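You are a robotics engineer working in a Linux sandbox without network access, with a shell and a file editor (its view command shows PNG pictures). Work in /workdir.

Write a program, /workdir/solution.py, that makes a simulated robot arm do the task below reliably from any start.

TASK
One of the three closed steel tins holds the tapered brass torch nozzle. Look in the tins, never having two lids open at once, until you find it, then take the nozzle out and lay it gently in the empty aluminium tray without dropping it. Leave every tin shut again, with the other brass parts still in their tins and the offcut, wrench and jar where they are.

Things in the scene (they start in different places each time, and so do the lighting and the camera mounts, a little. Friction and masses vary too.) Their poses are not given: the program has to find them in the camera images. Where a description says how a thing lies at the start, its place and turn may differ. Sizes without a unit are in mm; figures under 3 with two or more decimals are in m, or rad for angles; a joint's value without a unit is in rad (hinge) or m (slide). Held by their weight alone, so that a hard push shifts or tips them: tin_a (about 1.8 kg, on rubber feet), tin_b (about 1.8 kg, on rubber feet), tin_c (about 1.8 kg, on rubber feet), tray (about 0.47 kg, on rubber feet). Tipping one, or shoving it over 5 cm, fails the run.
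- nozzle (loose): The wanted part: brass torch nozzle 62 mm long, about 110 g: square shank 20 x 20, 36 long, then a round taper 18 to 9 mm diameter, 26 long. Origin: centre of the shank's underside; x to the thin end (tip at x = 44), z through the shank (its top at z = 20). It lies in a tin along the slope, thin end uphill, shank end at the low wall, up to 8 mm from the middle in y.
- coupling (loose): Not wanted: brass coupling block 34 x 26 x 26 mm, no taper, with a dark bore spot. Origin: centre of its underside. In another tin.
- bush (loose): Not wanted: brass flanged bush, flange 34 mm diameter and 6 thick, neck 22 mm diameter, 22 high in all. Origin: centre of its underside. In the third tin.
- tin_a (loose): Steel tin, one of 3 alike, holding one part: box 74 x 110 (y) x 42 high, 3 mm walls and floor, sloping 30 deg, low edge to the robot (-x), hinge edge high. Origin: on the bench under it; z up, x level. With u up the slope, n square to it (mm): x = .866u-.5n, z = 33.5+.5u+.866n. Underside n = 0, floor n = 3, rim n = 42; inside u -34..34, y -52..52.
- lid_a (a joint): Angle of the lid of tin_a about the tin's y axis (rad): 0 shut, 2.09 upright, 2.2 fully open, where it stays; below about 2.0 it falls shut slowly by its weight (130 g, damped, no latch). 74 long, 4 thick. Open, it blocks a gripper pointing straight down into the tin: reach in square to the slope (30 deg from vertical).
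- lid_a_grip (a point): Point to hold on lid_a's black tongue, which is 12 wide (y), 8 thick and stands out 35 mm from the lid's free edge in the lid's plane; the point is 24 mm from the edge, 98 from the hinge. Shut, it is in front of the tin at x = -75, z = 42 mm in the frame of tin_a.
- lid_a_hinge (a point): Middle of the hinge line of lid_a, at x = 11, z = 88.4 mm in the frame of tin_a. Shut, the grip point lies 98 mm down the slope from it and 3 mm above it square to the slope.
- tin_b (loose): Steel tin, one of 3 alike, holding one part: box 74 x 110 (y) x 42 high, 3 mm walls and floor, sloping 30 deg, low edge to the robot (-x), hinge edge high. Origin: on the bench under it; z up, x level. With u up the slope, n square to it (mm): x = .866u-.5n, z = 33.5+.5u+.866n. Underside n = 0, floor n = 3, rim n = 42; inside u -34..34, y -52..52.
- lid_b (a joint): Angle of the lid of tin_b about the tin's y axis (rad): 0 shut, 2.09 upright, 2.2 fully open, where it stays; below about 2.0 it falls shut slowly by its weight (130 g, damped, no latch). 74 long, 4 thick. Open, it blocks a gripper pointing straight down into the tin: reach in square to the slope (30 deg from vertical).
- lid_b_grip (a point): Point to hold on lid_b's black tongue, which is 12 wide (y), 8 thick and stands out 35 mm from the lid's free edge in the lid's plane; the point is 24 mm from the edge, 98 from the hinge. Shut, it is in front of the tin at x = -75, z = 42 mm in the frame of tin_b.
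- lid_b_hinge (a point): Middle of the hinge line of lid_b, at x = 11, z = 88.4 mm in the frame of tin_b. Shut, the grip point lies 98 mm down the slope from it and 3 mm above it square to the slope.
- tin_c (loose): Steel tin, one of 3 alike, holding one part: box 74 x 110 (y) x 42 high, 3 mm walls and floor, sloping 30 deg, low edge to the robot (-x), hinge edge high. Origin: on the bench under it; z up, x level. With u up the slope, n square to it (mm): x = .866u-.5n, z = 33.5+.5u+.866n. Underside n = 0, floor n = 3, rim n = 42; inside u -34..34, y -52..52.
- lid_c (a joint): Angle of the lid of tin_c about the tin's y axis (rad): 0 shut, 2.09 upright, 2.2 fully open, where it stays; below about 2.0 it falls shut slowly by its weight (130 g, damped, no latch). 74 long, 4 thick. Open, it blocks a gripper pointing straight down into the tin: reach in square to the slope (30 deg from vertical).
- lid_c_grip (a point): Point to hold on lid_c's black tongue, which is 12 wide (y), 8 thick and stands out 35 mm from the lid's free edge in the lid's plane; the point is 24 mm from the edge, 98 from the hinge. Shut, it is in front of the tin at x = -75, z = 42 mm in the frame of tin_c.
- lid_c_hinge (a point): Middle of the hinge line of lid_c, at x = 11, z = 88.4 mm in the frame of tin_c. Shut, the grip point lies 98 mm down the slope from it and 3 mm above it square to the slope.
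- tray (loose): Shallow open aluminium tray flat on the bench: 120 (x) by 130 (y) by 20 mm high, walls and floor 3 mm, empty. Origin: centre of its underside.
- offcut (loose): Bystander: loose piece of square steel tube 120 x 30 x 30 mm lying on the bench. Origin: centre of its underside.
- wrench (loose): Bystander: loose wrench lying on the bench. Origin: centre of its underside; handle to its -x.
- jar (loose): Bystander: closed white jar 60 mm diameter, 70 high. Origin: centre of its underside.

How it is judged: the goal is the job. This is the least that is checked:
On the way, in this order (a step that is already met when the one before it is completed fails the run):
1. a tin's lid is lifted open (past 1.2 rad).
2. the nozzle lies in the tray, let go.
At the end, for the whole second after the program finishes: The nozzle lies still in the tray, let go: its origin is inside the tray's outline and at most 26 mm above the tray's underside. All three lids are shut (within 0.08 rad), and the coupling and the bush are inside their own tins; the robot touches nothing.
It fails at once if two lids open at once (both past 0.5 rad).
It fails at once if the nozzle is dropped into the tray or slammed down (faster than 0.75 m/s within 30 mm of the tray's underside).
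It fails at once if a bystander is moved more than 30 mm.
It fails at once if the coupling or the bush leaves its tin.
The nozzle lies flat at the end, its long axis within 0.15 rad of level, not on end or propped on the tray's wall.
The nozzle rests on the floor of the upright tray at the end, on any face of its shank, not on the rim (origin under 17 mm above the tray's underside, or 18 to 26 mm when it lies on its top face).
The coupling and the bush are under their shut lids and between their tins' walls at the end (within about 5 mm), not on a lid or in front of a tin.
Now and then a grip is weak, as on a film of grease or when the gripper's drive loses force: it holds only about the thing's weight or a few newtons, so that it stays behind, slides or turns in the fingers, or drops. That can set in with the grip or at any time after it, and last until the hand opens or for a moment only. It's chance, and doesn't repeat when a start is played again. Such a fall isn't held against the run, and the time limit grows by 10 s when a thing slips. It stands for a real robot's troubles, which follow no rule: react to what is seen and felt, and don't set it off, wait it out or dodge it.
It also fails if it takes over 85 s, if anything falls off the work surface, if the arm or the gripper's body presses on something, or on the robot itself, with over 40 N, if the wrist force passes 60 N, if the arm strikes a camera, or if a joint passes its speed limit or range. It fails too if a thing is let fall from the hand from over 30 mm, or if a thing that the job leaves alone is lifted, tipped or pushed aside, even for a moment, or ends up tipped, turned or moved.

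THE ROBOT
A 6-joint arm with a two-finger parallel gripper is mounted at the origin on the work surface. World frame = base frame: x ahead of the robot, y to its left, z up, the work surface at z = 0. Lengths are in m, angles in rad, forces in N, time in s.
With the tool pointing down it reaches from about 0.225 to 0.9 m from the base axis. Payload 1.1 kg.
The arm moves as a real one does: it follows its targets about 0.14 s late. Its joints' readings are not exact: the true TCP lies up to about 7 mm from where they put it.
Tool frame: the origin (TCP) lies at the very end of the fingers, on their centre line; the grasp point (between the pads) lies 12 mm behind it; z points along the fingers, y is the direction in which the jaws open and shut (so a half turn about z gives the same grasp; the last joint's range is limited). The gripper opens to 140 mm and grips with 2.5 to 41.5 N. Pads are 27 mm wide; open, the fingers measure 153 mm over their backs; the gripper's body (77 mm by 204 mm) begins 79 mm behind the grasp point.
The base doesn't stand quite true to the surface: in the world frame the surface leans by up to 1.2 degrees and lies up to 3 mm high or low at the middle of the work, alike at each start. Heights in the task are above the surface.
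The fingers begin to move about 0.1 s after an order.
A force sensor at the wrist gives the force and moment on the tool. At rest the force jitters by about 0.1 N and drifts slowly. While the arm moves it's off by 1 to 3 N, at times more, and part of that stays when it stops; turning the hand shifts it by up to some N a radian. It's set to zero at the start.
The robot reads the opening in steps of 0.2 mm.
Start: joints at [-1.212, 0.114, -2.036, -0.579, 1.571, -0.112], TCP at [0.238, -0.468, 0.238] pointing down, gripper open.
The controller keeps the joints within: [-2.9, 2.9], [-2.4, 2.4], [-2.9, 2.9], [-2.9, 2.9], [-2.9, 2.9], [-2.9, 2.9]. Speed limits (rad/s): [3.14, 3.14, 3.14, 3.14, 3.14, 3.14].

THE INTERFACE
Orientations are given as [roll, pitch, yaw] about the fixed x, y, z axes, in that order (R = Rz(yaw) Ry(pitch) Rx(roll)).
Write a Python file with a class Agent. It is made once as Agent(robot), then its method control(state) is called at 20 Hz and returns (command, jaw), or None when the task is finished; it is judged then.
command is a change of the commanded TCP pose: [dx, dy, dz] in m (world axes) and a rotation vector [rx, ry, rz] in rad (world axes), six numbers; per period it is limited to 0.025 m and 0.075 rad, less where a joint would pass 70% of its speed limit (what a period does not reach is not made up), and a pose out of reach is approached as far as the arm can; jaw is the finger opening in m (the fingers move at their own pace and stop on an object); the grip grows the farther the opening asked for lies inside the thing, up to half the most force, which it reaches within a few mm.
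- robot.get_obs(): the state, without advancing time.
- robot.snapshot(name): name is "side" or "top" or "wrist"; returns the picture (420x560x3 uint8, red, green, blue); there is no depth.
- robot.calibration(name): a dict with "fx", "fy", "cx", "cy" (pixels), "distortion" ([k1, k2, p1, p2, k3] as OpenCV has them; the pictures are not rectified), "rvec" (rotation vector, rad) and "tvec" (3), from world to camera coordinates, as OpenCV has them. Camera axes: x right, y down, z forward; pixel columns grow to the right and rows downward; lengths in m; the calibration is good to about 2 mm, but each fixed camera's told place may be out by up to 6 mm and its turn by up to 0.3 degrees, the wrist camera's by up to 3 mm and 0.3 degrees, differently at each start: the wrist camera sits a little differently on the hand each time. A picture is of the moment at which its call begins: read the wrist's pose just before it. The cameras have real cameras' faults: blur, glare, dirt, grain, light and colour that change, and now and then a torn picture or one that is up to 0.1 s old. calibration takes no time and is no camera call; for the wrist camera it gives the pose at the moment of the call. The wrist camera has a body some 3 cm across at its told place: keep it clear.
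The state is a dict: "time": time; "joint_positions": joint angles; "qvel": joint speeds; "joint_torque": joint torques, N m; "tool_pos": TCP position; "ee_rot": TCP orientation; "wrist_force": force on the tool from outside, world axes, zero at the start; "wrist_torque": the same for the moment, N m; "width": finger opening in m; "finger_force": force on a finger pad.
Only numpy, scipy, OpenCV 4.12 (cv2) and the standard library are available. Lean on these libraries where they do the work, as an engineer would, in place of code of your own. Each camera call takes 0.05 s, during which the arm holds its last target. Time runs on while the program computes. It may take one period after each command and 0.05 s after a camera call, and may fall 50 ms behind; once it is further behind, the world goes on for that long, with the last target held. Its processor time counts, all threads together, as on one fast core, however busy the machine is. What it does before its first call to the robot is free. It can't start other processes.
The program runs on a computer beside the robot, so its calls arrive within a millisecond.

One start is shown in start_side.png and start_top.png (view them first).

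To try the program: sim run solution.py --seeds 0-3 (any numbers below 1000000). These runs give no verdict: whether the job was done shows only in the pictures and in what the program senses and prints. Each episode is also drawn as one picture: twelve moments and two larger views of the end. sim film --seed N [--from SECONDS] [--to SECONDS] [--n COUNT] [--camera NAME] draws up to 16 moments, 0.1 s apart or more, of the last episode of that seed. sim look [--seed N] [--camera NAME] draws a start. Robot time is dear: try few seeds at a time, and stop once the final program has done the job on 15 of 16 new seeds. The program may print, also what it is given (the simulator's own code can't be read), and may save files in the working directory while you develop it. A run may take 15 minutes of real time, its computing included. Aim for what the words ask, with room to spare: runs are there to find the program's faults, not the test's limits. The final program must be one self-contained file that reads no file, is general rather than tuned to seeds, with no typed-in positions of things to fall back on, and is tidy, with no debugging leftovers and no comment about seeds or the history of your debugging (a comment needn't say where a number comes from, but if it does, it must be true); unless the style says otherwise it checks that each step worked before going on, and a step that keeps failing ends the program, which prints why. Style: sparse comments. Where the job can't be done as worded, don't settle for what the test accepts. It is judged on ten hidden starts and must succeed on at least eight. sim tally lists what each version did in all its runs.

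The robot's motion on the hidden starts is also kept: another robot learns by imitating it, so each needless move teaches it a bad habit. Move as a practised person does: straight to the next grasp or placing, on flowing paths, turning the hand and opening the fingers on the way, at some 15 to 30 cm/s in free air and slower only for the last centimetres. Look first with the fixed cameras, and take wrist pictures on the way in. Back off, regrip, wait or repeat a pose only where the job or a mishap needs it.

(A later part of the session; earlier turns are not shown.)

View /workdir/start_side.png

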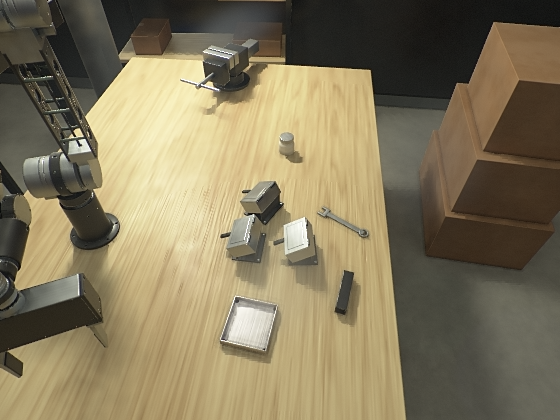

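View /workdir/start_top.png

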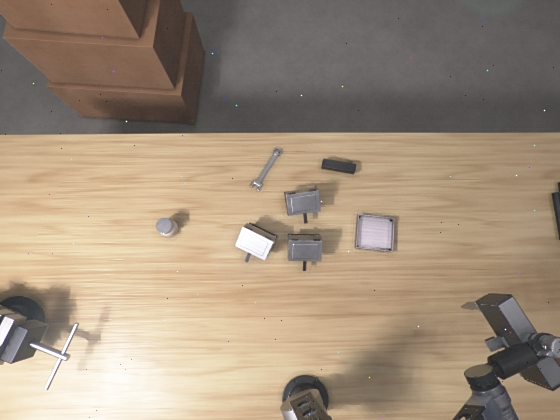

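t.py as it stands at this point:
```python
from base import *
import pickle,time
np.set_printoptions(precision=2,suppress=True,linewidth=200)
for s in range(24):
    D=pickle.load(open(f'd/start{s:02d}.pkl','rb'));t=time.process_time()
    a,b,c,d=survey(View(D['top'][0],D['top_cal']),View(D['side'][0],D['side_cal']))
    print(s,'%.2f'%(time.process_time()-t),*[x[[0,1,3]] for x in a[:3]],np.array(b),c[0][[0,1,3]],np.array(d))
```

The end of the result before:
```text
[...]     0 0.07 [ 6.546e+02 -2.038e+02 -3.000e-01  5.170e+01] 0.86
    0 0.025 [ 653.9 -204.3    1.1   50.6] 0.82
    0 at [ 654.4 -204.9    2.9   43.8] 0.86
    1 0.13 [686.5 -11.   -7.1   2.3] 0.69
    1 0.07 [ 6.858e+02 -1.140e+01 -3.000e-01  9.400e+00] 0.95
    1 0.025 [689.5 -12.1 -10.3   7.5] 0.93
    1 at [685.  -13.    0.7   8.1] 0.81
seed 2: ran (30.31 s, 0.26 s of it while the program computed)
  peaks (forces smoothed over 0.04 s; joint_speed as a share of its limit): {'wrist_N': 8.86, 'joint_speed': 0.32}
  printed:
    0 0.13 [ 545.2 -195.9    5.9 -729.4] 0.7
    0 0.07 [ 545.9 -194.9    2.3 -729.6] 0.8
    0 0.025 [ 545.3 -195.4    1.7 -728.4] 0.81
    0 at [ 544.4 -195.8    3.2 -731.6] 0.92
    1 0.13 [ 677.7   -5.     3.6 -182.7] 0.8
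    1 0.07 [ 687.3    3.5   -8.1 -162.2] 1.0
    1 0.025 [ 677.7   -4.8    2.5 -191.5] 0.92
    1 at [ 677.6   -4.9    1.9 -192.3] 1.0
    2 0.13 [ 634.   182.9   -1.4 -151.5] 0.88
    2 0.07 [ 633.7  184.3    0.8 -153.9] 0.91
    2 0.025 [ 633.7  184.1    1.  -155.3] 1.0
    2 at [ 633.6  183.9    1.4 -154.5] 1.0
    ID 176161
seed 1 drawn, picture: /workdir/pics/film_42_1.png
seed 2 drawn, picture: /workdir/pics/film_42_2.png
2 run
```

```bash
cd /workdir; sim film --seed 1 --from 12.5 --to 15.4 --n 12 --camera side; cat > t.py <<'E'
import pickle,numpy as np,cv2
np.set_printoptions(precision=1,suppress=True,linewidth=200)
D=pickle.load(open('d/p2_2.pkl','rb'))
for i,(o,p,j,tag) in enumerate(D['log']):
    if tag!='go' and i%3==0: print('%.2f'%o['time'],tag,o['tool_pos']*1000,'%.1f %.1f %.1f'%(j*1000,o['width']*1000,o['finger_force']),o['wrist_force'],o['joint_positions'])
S=[x for x in D['shots'] if x[0][0] in('held','top','look','near') and len(x[0])==3 and not isinstance(x[0],str)]
cv2.imwrite('pics/a.png',np.vstack([np.hstack([x[1][...,::-1] for x in S[i:i+4]]) for i in (0,4,8)]))
E
python3 t.py
```

View /workdir/pics/a.png

View /workdir/pics/film_42_1.png

```text
picture: /workdir/pics/part_0_1.png
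0.00  [ 238.1 -467.7  238. ] 140.0 139.6 0.0 [0. 0. 0.] [-1.2  0.1 -2.  -0.6  1.6 -0.1]
2.71 close [ 491.9 -147.4   33.6] 11.0 41.2 0.0 [-0.1  0.3 -0.2] [-0.4  0.6 -2.4 -1.7  1.5  0.4]
2.86 close [ 491.7 -147.5   33.2] 11.0 15.0 0.0 [-0.2  0.1 -0.2] [-0.4  0.6 -2.4 -1.7  1.5  0.4]
3.06 open [ 491.4 -147.9   33. ] 11.0 11.9 20.8 [-3.3  0.8  3.1] [-0.4  0.6 -2.4 -1.7  1.5  0.4]
3.21 open [ 489.8 -146.5   37.5] 11.0 11.9 20.7 [ 3.4 -1.3 -4. ] [-0.4  0.6 -2.4 -1.7  1.5  0.4]
3.36 open [ 485.  -142.1   60.1] 11.0 11.9 20.7 [ 2.2 -0.4 -3.1] [-0.4  0.6 -2.4 -1.7  1.5  0.4]
3.51 open [ 484.7 -141.6   88.6] 11.0 11.9 20.7 [ 3.7  0.7 -3.1] [-0.3  0.5 -2.4 -1.7  1.4  0.4]
3.66 open [ 489.5 -145.9  115.8] 11.0 11.9 20.8 [ 3.8 -2.4 -6.3] [-0.3  0.4 -2.4 -1.6  1.4  0.4]
3.81 open [ 499.8 -154.8  139.3] 11.0 11.9 20.7 [-0.7  2.5 -3.4] [-0.3  0.4 -2.4 -1.6  1.4  0.4]
3.96 open [ 516.  -169.   159.6] 11.0 11.9 20.8 [-3.1  3.3  1. ] [-0.4  0.4 -2.4 -1.6  1.4  0.3]
4.11 open [ 534.7 -185.5  173.3] 11.0 11.9 20.7 [-3.4  2.5  2.3] [-0.4  0.4 -2.3 -1.6  1.4  0.3]
4.26 open [ 549.6 -198.7  178.9] 11.0 11.9 20.8 [-1.   2.8  5.5] [-0.4  0.4 -2.3 -1.6  1.4  0.3]
4.41 open [ 558.9 -207.   180.3] 11.0 11.9 20.7 [-2.5  2.3  6. ] [-0.4  0.4 -2.2 -1.6  1.4  0.3]
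4.56 open [ 563.9 -211.5  180.4] 11.0 11.9 20.8 [-0.9  2.4  5.8] [-0.4  0.4 -2.2 -1.6  1.4  0.3]
4.71 open [ 565.7 -213.1  180.3] 11.0 11.9 20.8 [-1.2  2.   6.2] [-0.4  0.4 -2.2 -1.6  1.4  0.3]
4.91 look [ 565.9 -213.2  180.3] 46.0 11.9 20.7 [-1.2  2.5  5.7] [-0.4  0.4 -2.2 -1.6  1.4  0.3]
5.06 look [ 565.3 -213.7  179. ] 46.0 35.4 0.0 [-0.   0.1 -0. ] [-0.4  0.4 -2.2 -1.6  1.4  0.3]
5.26 look [ 564.5 -213.4  178.1] 46.0 45.9 0.0 [0.2 0.1 0.2] [-0.4  0.4 -2.2 -1.6  1.4  0.3]
5.41 look [ 559.6 -210.1  175.1] 46.0 45.9 0.0 [-0.4  0.7  0.3] [-0.4  0.4 -2.2 -1.6  1.4  0.3]
5.56 look [ 542.5 -195.   161.6] 46.0 45.9 0.0 [-1.5  1.   1. ] [-0.4  0.4 -2.3 -1.7  1.4  0.3]
5.71 look [ 521.8 -176.6  137.8] 46.0 45.9 0.0 [1.3 0.2 0.2] [-0.4  0.5 -2.4 -1.8  1.4  0.3]
5.86 look [ 511.1 -167.4  115. ] 46.0 45.9 0.0 [-1.  -1.4  0. ] [-0.3  0.5 -2.4 -1.9  1.4  0.3]
6.01 look [ 508.9 -165.7   99.2] 46.0 45.9 0.0 [-0.3 -0.4 -0.4] [-0.3  0.6 -2.4 -1.9  1.4  0.3]
6.16 look [ 509.1 -165.7   91.6] 46.0 45.9 0.0 [ 0.   0.2 -0.2] [-0.3  0.6 -2.4 -2.   1.4  0.3]
6.36 look [ 510.5 -166.    92.2] 46.0 45.9 0.0 [-0.1 -0.1 -0.1] [-0.3  0.6 -2.4 -2.   1.4  0.3]
6.51 look [ 510.1 -165.3   97.2] 46.0 45.9 0.0 [ 0.  -0.  -0.8] [-0.3  0.6 -2.4 -1.9  1.4  0.3]
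6.66 look [ 514.6 -168.2  121.8] 46.0 45.9 0.0 [-2.  -0.6 -1.5] [-0.3  0.5 -2.4 -1.8  1.4  0.3]
6.81 look [ 533.  -183.2  151.7] 46.0 45.9 0.0 [2.7 0.9 2.1] [-0.4  0.5 -2.3 -1.7  1.4  0.3]
6.96 look [ 548.8 -197.3  167.4] 46.0 45.9 0.0 [0.7 0.1 0.6] [-0.4  0.4 -2.3 -1.7  1.4  0.3]
7.11 look [ 558.7 -206.4  174.4] 46.0 45.9 0.0 [0.9 0.2 1. ] [-0.4  0.4 -2.3 -1.6  1.4  0.3]
7.26 look [ 563.4 -211.4  177.3] 46.0 45.9 0.0 [ 0.1 -0.5  0.4] [-0.4  0.4 -2.2 -1.6  1.4  0.3]
7.41 look [ 563.9 -212.3  177.5] 11.0 41.2 0.0 [-0.3  0.2  0.2] [-0.4  0.4 -2.2 -1.6  1.4  0.3]
7.56 look [ 564.  -212.5  177.6] 11.0 15.0 0.0 [-0.1  0.   0.1] [-0.4  0.4 -2.2 -1.6  1.4  0.3]
7.71 shut [ 564.3 -212.   177.6] 11.0 11.9 20.7 [ 1.9  1.9 -2.3] [-0.4  0.4 -2.2 -1.6  1.4  0.3]
7.86 shut [ 559.1 -208.   177.7] 11.0 11.9 20.8 [ 4.  0. -4.] [-0.4  0.4 -2.2 -1.6  1.4  0.3]
8.01 shut [ 542.5 -193.3  175. ] 11.0 11.9 20.8 [ 5.2  0.4 -4.2] [-0.4  0.4 -2.3 -1.6  1.4  0.3]
8.16 shut [ 523.8 -176.3  166.5] 11.0 11.9 20.8 [ 5.2 -1.8 -2.8] [-0.4  0.4 -2.3 -1.6  1.4  0.3]
8.31 shut [ 507.1 -162.4  151.1] 11.0 11.9 20.9 [ 0.3 -1.1  1.3] [-0.4  0.4 -2.4 -1.6  1.4  0.3]
8.46 shut [ 493.2 -150.7  127.5] 11.0 12.1 21.0 [-4.1 -1.7  5.9] [-0.3  0.4 -2.4 -1.6  1.4  0.4]
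8.61 shut [ 485.5 -143.3   99.9] 11.0 12.1 20.8 [-3.6 -0.9  2.2] [-0.3  0.5 -2.4 -1.6  1.4  0.4]
8.76 shut [ 483.6 -141.4   72.8] 11.0 11.9 20.7 [ 0.6 -2.9  1.9] [-0.3  0.5 -2.4 -1.7  1.5  0.4]
8.91 shut [ 485.4 -143.1   53.9] 11.0 11.9 20.8 [-1.  -3.5  3.3] [-0.4  0.6 -2.4 -1.7  1.5  0.4]
9.06 shut [ 487.9 -145.2   43.1] 11.0 11.9 20.8 [-1.  -4.7  3.6] [-0.4  0.6 -2.4 -1.7  1.5  0.4]
9.21 shut [ 489.6 -146.6   37.6] 11.0 11.9 20.8 [-1.6 -4.4  2.3] [-0.4  0.6 -2.4 -1.7  1.5  0.4]
9.36 shut [ 490.4 -145.8   35.2] 46.0 16.6 0.0 [0.6 1.3 0.4] [-0.4  0.6 -2.4 -1.7  1.5  0.4]
12.16 close [607.1   8.8  33.6] 10.0 45.9 0.0 [ 0.1  0.2 -0. ] [-0.1  0.7 -2.1 -1.5  1.5  0.1]
12.31 close [607.    8.8  33.4] 10.0 22.4 0.0 [ 0.2  0.  -0. ] [-0.1  0.7 -2.1 -1.5  1.5  0.1]
12.46 close [607.    9.1  33.3] 10.0 11.9 20.7 [ 1.3  2.2 -0.3] [-0.1  0.7 -2.1 -1.5  1.5  0.1]
12.66 open [606.3   9.2  34.6] 10.0 11.9 20.7 [ 6.2  3.1 -2.2] [-0.1  0.7 -2.1 -1.5  1.5  0.1]
12.81 open [599.8  10.4  51.3] 10.0 11.9 20.7 [ 4.4  5.4 -1.9] [-0.1  0.7 -2.2 -1.5  1.5  0.1]
12.96 open [596.4  11.1  78.5] 10.0 11.9 20.7 [ 3.7  3.1 -3.7] [-0.1  0.6 -2.2 -1.5  1.5  0.1]
13.11 open [600.3  10.3 106.1] 10.0 11.9 20.7 [ 5.1  3.9 -4.9] [-0.1  0.5 -2.2 -1.5  1.5  0.1]
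13.26 open [611.5   8.3 131. ] 10.0 11.9 20.7 [-0.5  5.8 -3.1] [-0.1  0.5 -2.2 -1.5  1.5  0.1]
13.41 open [631.4   4.7 153.7] 10.0 11.9 20.8 [-4.1  2.9 -1. ] [-0.1  0.5 -2.1 -1.5  1.5  0.1]
13.56 open [655.6   0.1 170.4] 10.0 11.9 20.7 [-2.5  3.3  0.2] [-0.1  0.5 -2.1 -1.5  1.5  0.1]
13.71 open [677.3  -3.9 178.5] 10.0 11.9 20.8 [-3.5  2.9  3. ] [-0.1  0.5 -2.  -1.5  1.5  0.1]
13.86 open [691.7  -6.7 181. ] 10.0 11.9 20.8 [-2.1  3.6  4.9] [-0.1  0.5 -2.  -1.5  1.5  0.1]
14.01 open [700.1  -8.2 181.4] 10.0 11.9 20.8 [-2.1  3.6  6.2] [-0.1  0.6 -2.  -1.5  1.5  0.1]
14.16 open [703.7  -8.9 181.4] 10.0 11.9 20.8 [-0.9  4.2  6.5] [-0.1  0.6 -2.  -1.5  1.5  0.1]
14.36 look [704.3  -9.  181.4] 46.0 11.9 20.8 [-1.6  4.2  6. ] [-0.1  0.6 -2.  -1.5  1.5  0.1]
14.51 look [703.9 -11.  180.2] 46.0 25.3 0.0 [-0.1 -0.1 -0.3] [-0.1  0.6 -2.  -1.5  1.5  0.1]
14.66 look [703.3 -11.7 178.9] 46.0 44.7 0.0 [0.2 0.6 0.4] [-0.1  0.6 -2.  -1.5  1.5  0.1]
14.86 look [701.1 -11.6 177. ] 46.0 45.9 0.0 [1.  0.4 0.4] [-0.1  0.6 -2.  -1.5  1.5  0.1]
15.01 look [683.5  -8.7 166.2] 46.0 45.9 0.0 [-0.1 -0.8  0.9] [-0.1  0.6 -2.  -1.5  1.5  0.1]
15.16 look [656.2  -3.2 146.2] 46.0 45.9 0.0 [-0.7  0.9  0.3] [-0.1  0.6 -2.1 -1.6  1.5  0.1]
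15.31 look [637.2   0.6 121.4] 46.0 45.9 0.0 [-1.4 -0.   1.2] [-0.1  0.6 -2.2 -1.7  1.5  0.1]
15.46 look [631.6   1.6 102.9] 46.0 45.9 0.0 [-0.7  0.1 -0. ] [-0.1  0.7 -2.2 -1.8  1.5  0.1]
15.61 look [631.4   2.1  91.9] 46.0 45.9 0.0 [-0.3 -0.3  0.3] [-0.1  0.7 -2.2 -1.8  1.5  0.1]
15.76 look [632.7   2.9  90.4] 46.0 45.9 0.0 [0.  0.6 0.5] [-0.1  0.7 -2.2 -1.8  1.5  0.1]
15.96 look [633.    3.5  92.2] 46.0 45.9 0.0 [ 1.1  0.2 -0.4] [-0.1  0.7 -2.2 -1.8  1.5  0.1]
16.11 look [633.9   3.6 110.9] 46.0 45.9 0.0 [-2.5  0.2 -0.8] [-0.1  0.6 -2.2 -1.8  1.5  0.1]
16.26 look [652.5   1.4 142.1] 46.0 45.9 0.0 [-0.3  0.3  0.1] [-0.1  0.6 -2.1 -1.7  1.5  0.1]
16.41 look [675.7  -2.9 163.5] 46.0 45.9 0.0 [ 1.1 -0.5  0.7] [-0.1  0.6 -2.1 -1.6  1.5  0.1]
16.56 look [691.1  -6.  173.3] 46.0 45.9 0.0 [ 0.3 -1.1  0.1] [-0.1  0.6 -2.  -1.5  1.5  0.1]
16.71 look [700.3  -8.4 178.5] 46.0 45.9 0.0 [-0.3 -0.2  0. ] [-0.1  0.6 -2.  -1.5  1.5  0.1]
16.86 look [702.3  -9.4 178.6] 10.0 45.9 0.0 [-0.2 -0.2  0.1] [-0.1  0.6 -2.  -1.5  1.5  0.1]
17.01 look [702.5  -9.7 178.3] 10.0 22.4 0.0 [-0.   0.1  0. ] [-0.1  0.6 -2.  -1.5  1.5  0.1]
17.16 shut [702.8  -8.7 178.3] 10.0 11.9 20.7 [ 0.6  4.2 -0.2] [-0.1  0.6 -2.  -1.5  1.5  0.1]
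17.31 shut [700.3  -8.6 178.4] 10.0 11.9 20.8 [ 4.3  4.5 -0.9] [-0.1  0.6 -2.  -1.5  1.5  0.1]
17.46 shut [683.1  -5.6 176.8] 10.0 11.9 20.7 [ 4.   3.7 -4.5] [-0.1  0.5 -2.  -1.5  1.5  0.1]
17.61 shut [657.2  -0.8 169.3] 10.0 11.9 20.8 [ 5.4  2.9 -1.2] [-0.1  0.5 -2.1 -1.5  1.5  0.1]
17.76 shut [634.    3.2 155.4] 10.0 11.9 20.8 [ 4.5  1.1 -4.7] [-0.1  0.5 -2.1 -1.5  1.5  0.1]
17.91 shut [616.2   6.5 136.9] 10.0 11.9 20.8 [-1.5  1.   5. ] [-0.1  0.5 -2.2 -1.5  1.5  0.1]
18.06 shut [602.4   8.9 109.6] 10.0 11.9 20.8 [-2.4  0.3  4.6] [-0.1  0.5 -2.2 -1.5  1.5  0.1]
18.21 shut [596.8   9.9  80.6] 10.0 11.9 20.7 [ 1.9 -1.9  1.7] [-0.1  0.6 -2.2 -1.5  1.5  0.1]
18.36 shut [597.9   9.6  58.4] 10.0 11.9 20.7 [ 1.  -2.4  2.5] [-0.1  0.6 -2.2 -1.5  1.5  0.1]
18.51 shut [601.    9.1  45.6] 10.0 11.9 20.7 [ 0.1 -1.3  0.8] [-0.1  0.7 -2.2 -1.5  1.5  0.1]
18.66 shut [603.6   8.7  38.7] 10.0 11.9 20.8 [-1.4 -3.1  1.7] [-0.1  0.7 -2.1 -1.5  1.5  0.1]
18.81 shut [604.9   8.5  35.9] 46.0 11.9 20.8 [-1.8 -3.4  1.4] [-0.1  0.7 -2.1 -1.5  1.5  0.1]
18.96 shut [605.5   9.4  35.6] 46.0 35.4 0.0 [0.2 0.6 0.2] [-0.1  0.7 -2.1 -1.5  1.5  0.1]
21.31 close [562.5 195.2  32.7] 9.0 45.9 0.0 [-0.2  0.2  0.2] [ 0.3  0.7 -2.2 -1.5  1.5  0.4]
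21.46 close [562.5 195.1  32.4] 9.0 32.5 0.0 [-0.1  0.   0.1] [ 0.3  0.7 -2.2 -1.5  1.5  0.4]
21.61 close [562.5 195.4  32.2] 9.0 11.9 20.7 [-0.5  2.4 -0.9] [ 0.3  0.7 -2.2 -1.5  1.5  0.4]
21.81 open [562.5 195.4  32.2] 9.0 11.9 20.8 [-0.6  3.1 -0.6] [ 0.3  0.7 -2.2 -1.5  1.5  0.4]
21.96 open [558.1 196.   42.7] 9.0 11.9 20.7 [ 2.8  3.8 -3.5] [ 0.3  0.7 -2.2 -1.5  1.5  0.4]
22.11 open [553.1 196.8  68.6] 9.0 11.9 20.7 [ 2.4  3.1 -2.8] [ 0.3  0.6 -2.2 -1.5  1.4  0.4]
22.26 open [555.2 196.5  97.2] 9.0 11.9 20.7 [ 3.7  2.2 -4.2] [ 0.3  0.5 -2.2 -1.5  1.4  0.4]
22.41 open [563.8 195.2 123.2] 9.0 11.9 20.7 [ 3.7  1.4 -4. ] [ 0.3  0.5 -2.2 -1.5  1.4  0.4]
22.56 open [579.8 192.8 145.5] 9.0 11.9 20.7 [-1.5  1.9 -2.5] [ 0.3  0.5 -2.2 -1.4  1.4  0.4]
22.71 open [603.1 189.4 164.4] 9.0 11.9 20.7 [-2.2  2.9 -1.4] [ 0.3  0.5 -2.1 -1.4  1.4  0.4]
22.86 open [626.6 185.9 175.1] 9.0 11.9 20.8 [-3.7  2.8  1.5] [ 0.3  0.5 -2.1 -1.4  1.4  0.4]
23.01 open [643.7 183.3 178.9] 9.0 11.9 20.8 [-3.7  2.8  4.6] [ 0.3  0.5 -2.  -1.4  1.4  0.4]
23.16 open [653.8 181.7 179.7] 9.0 11.9 20.8 [-1.9  3.3  6.4] [ 0.3  0.5 -2.  -1.5  1.4  0.4]
23.31 open [658.8 181.  179.7] 9.0 11.9 20.8 [-1.5  3.6  6. ] [ 0.2  0.5 -2.  -1.5  1.4  0.4]
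23.46 open [660.2 180.8 179.6] 9.0 11.9 20.8 [-1.9  3.6  5.8] [ 0.2  0.5 -2.  -1.5  1.4  0.4]
23.66 look [660.2 179.6 179.1] 46.0 16.4 0.0 [ 0.2 -0.1 -0.1] [ 0.2  0.5 -2.  -1.5  1.4  0.4]
23.81 look [659.9 178.6 177.4] 46.0 42.4 0.0 [-0.4 -0.3  0.5] [ 0.2  0.5 -2.  -1.5  1.4  0.4]
24.01 look [659.3 178.6 176.7] 46.0 45.9 0.0 [ 0.3 -0.1  0.3] [ 0.2  0.5 -2.  -1.5  1.4  0.4]
24.16 look [647.6 179.7 169.5] 46.0 45.9 0.0 [ 0.7 -0.   0.2] [ 0.3  0.5 -2.  -1.5  1.4  0.4]
24.31 look [621.7 184.2 153.2] 46.0 45.9 0.0 [-0.3 -0.6 -0.3] [ 0.3  0.5 -2.1 -1.6  1.4  0.4]
24.46 look [597.7 187.9 128.1] 46.0 45.9 0.0 [-0.8 -0.7  0.7] [ 0.3  0.6 -2.2 -1.7  1.4  0.4]
24.61 look [588.5 189.3 107.4] 46.0 45.9 0.0 [-0.2  0.1 -1. ] [ 0.3  0.6 -2.2 -1.7  1.3  0.4]
24.76 look [587.4 189.3  94. ] 46.0 45.9 0.0 [ 0.   0.1 -1. ] [ 0.3  0.7 -2.2 -1.8  1.3  0.4]
24.91 look [588.2 189.7  89.7] 46.0 45.9 0.0 [-0.2  0.5  0. ] [ 0.3  0.7 -2.2 -1.8  1.3  0.4]
25.11 look [588.8 190.5  90.4] 46.0 45.9 0.0 [ 0.1  0.1 -0.8] [ 0.3  0.7 -2.2 -1.8  1.3  0.4]
25.26 look [588.3 190.8 102.1] 46.0 45.9 0.0 [ 0.5 -0.8 -1.6] [ 0.3  0.6 -2.2 -1.7  1.3  0.4]
25.41 look [599.8 190.4 131.2] 46.0 45.9 0.0 [-1.1  1.1 -0.2] [ 0.3  0.6 -2.2 -1.6  1.4  0.4]
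25.56 look [624.4 187.2 157.4] 46.0 45.9 0.0 [ 0.1 -0.8  1.5] [ 0.3  0.5 -2.1 -1.6  1.4  0.4]
25.71 look [642.5 184.1 169.4] 46.0 45.9 0.0 [-0.3 -0.2  1.4] [ 0.3  0.5 -2.  -1.5  1.4  0.4]
25.86 look [653.9 181.7 175.8] 46.0 45.9 0.0 [ 0.3 -0.4  0.1] [ 0.3  0.5 -2.  -1.5  1.4  0.4]
26.01 look [658.2 180.5 177.5] 9.0 45.9 0.0 [0.  0.1 0. ] [ 0.2  0.5 -2.  -1.5  1.4  0.4]
26.16 look [658.5 180.2 177. ] 9.0 32.5 0.0 [-0.2  0.1 -0.1] [ 0.2  0.5 -2.  -1.5  1.4  0.4]
26.31 look [658.7 181.  177. ] 9.0 11.9 20.7 [ 0.6  2.8 -1.2] [ 0.2  0.5 -2.  -1.5  1.4  0.4]
26.46 shut [658.3 181.  177. ] 9.0 11.9 20.7 [ 2.2  3.7 -1.1] [ 0.2  0.5 -2.  -1.5  1.4  0.4]
26.61 shut [646.6 182.5 176.5] 9.0 11.9 20.7 [ 5.   5.5 -2.6] [ 0.3  0.5 -2.  -1.4  1.4  0.4]
26.76 shut [621.7 186.1 171.4] 9.0 11.9 20.8 [ 5.1  3.5 -4.6] [ 0.3  0.5 -2.1 -1.4  1.4  0.4]
26.91 shut [597.1 189.6 159.7] 9.0 11.9 20.8 [ 4.2  3.  -3.7] [ 0.3  0.5 -2.1 -1.4  1.4  0.4]
27.06 shut [577.4 192.6 142.8] 9.0 11.9 20.8 [1.7 3.  1.8] [ 0.3  0.5 -2.2 -1.4  1.4  0.4]
27.21 shut [561.4 195.  117.7] 9.0 11.9 20.8 [-0.7 -0.   2.4] [ 0.3  0.5 -2.2 -1.5  1.4  0.4]
27.36 shut [553.1 196.2  88.4] 9.0 11.9 20.7 [0.1 0.8 1.6] [ 0.3  0.6 -2.2 -1.5  1.4  0.4]
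27.51 shut [552.2 196.2  63. ] 9.0 11.9 20.7 [ 1.3 -0.   2.2] [ 0.3  0.6 -2.2 -1.5  1.4  0.4]
27.66 shut [555.  195.9  47.3] 9.0 11.9 20.7 [-0.8 -1.1  1.7] [ 0.3  0.6 -2.2 -1.5  1.5  0.4]
27.81 shut [558.  195.5  38.8] 9.0 11.9 20.8 [-1.7 -1.6  1.3] [ 0.3  0.7 -2.2 -1.5  1.5  0.4]
27.96 shut [559.8 195.2  34.8] 46.0 11.9 20.8 [-2.3 -0.1  0.6] [ 0.3  0.7 -2.2 -1.5  1.5  0.4]
28.11 shut [561.  195.3  34.3] 46.0 25.3 0.0 [-0.2  0.1  0.5] [ 0.3  0.7 -2.2 -1.5  1.5  0.4]
28.31 shut [561.3 195.3  34.5] 46.0 45.5 0.0 [-0.2  0.1  0.1] [ 0.3  0.7 -2.2 -1.5  1.5  0.4]
28.46 shut [557.7 194.8  45.6] 46.0 45.9 0.0 [ 1.1  0.2 -0.7] [ 0.3  0.6 -2.2 -1.5  1.5  0.4]
28.61 shut [550.9 196.   76.2] 46.0 45.9 0.0 [ 1.3  0.4 -1.1] [ 0.3  0.6 -2.2 -1.4  1.5  0.4]
28.76 shut [544.6 197.5 105. ] 46.0 45.9 0.0 [ 0.3  0.5 -0.1] [ 0.3  0.5 -2.2 -1.3  1.5  0.4]
28.91 shut [539.9 198.2 121.7] 46.0 45.9 0.0 [-0.6  0.5  0.3] [ 0.3  0.4 -2.2 -1.3  1.5  0.4]
```

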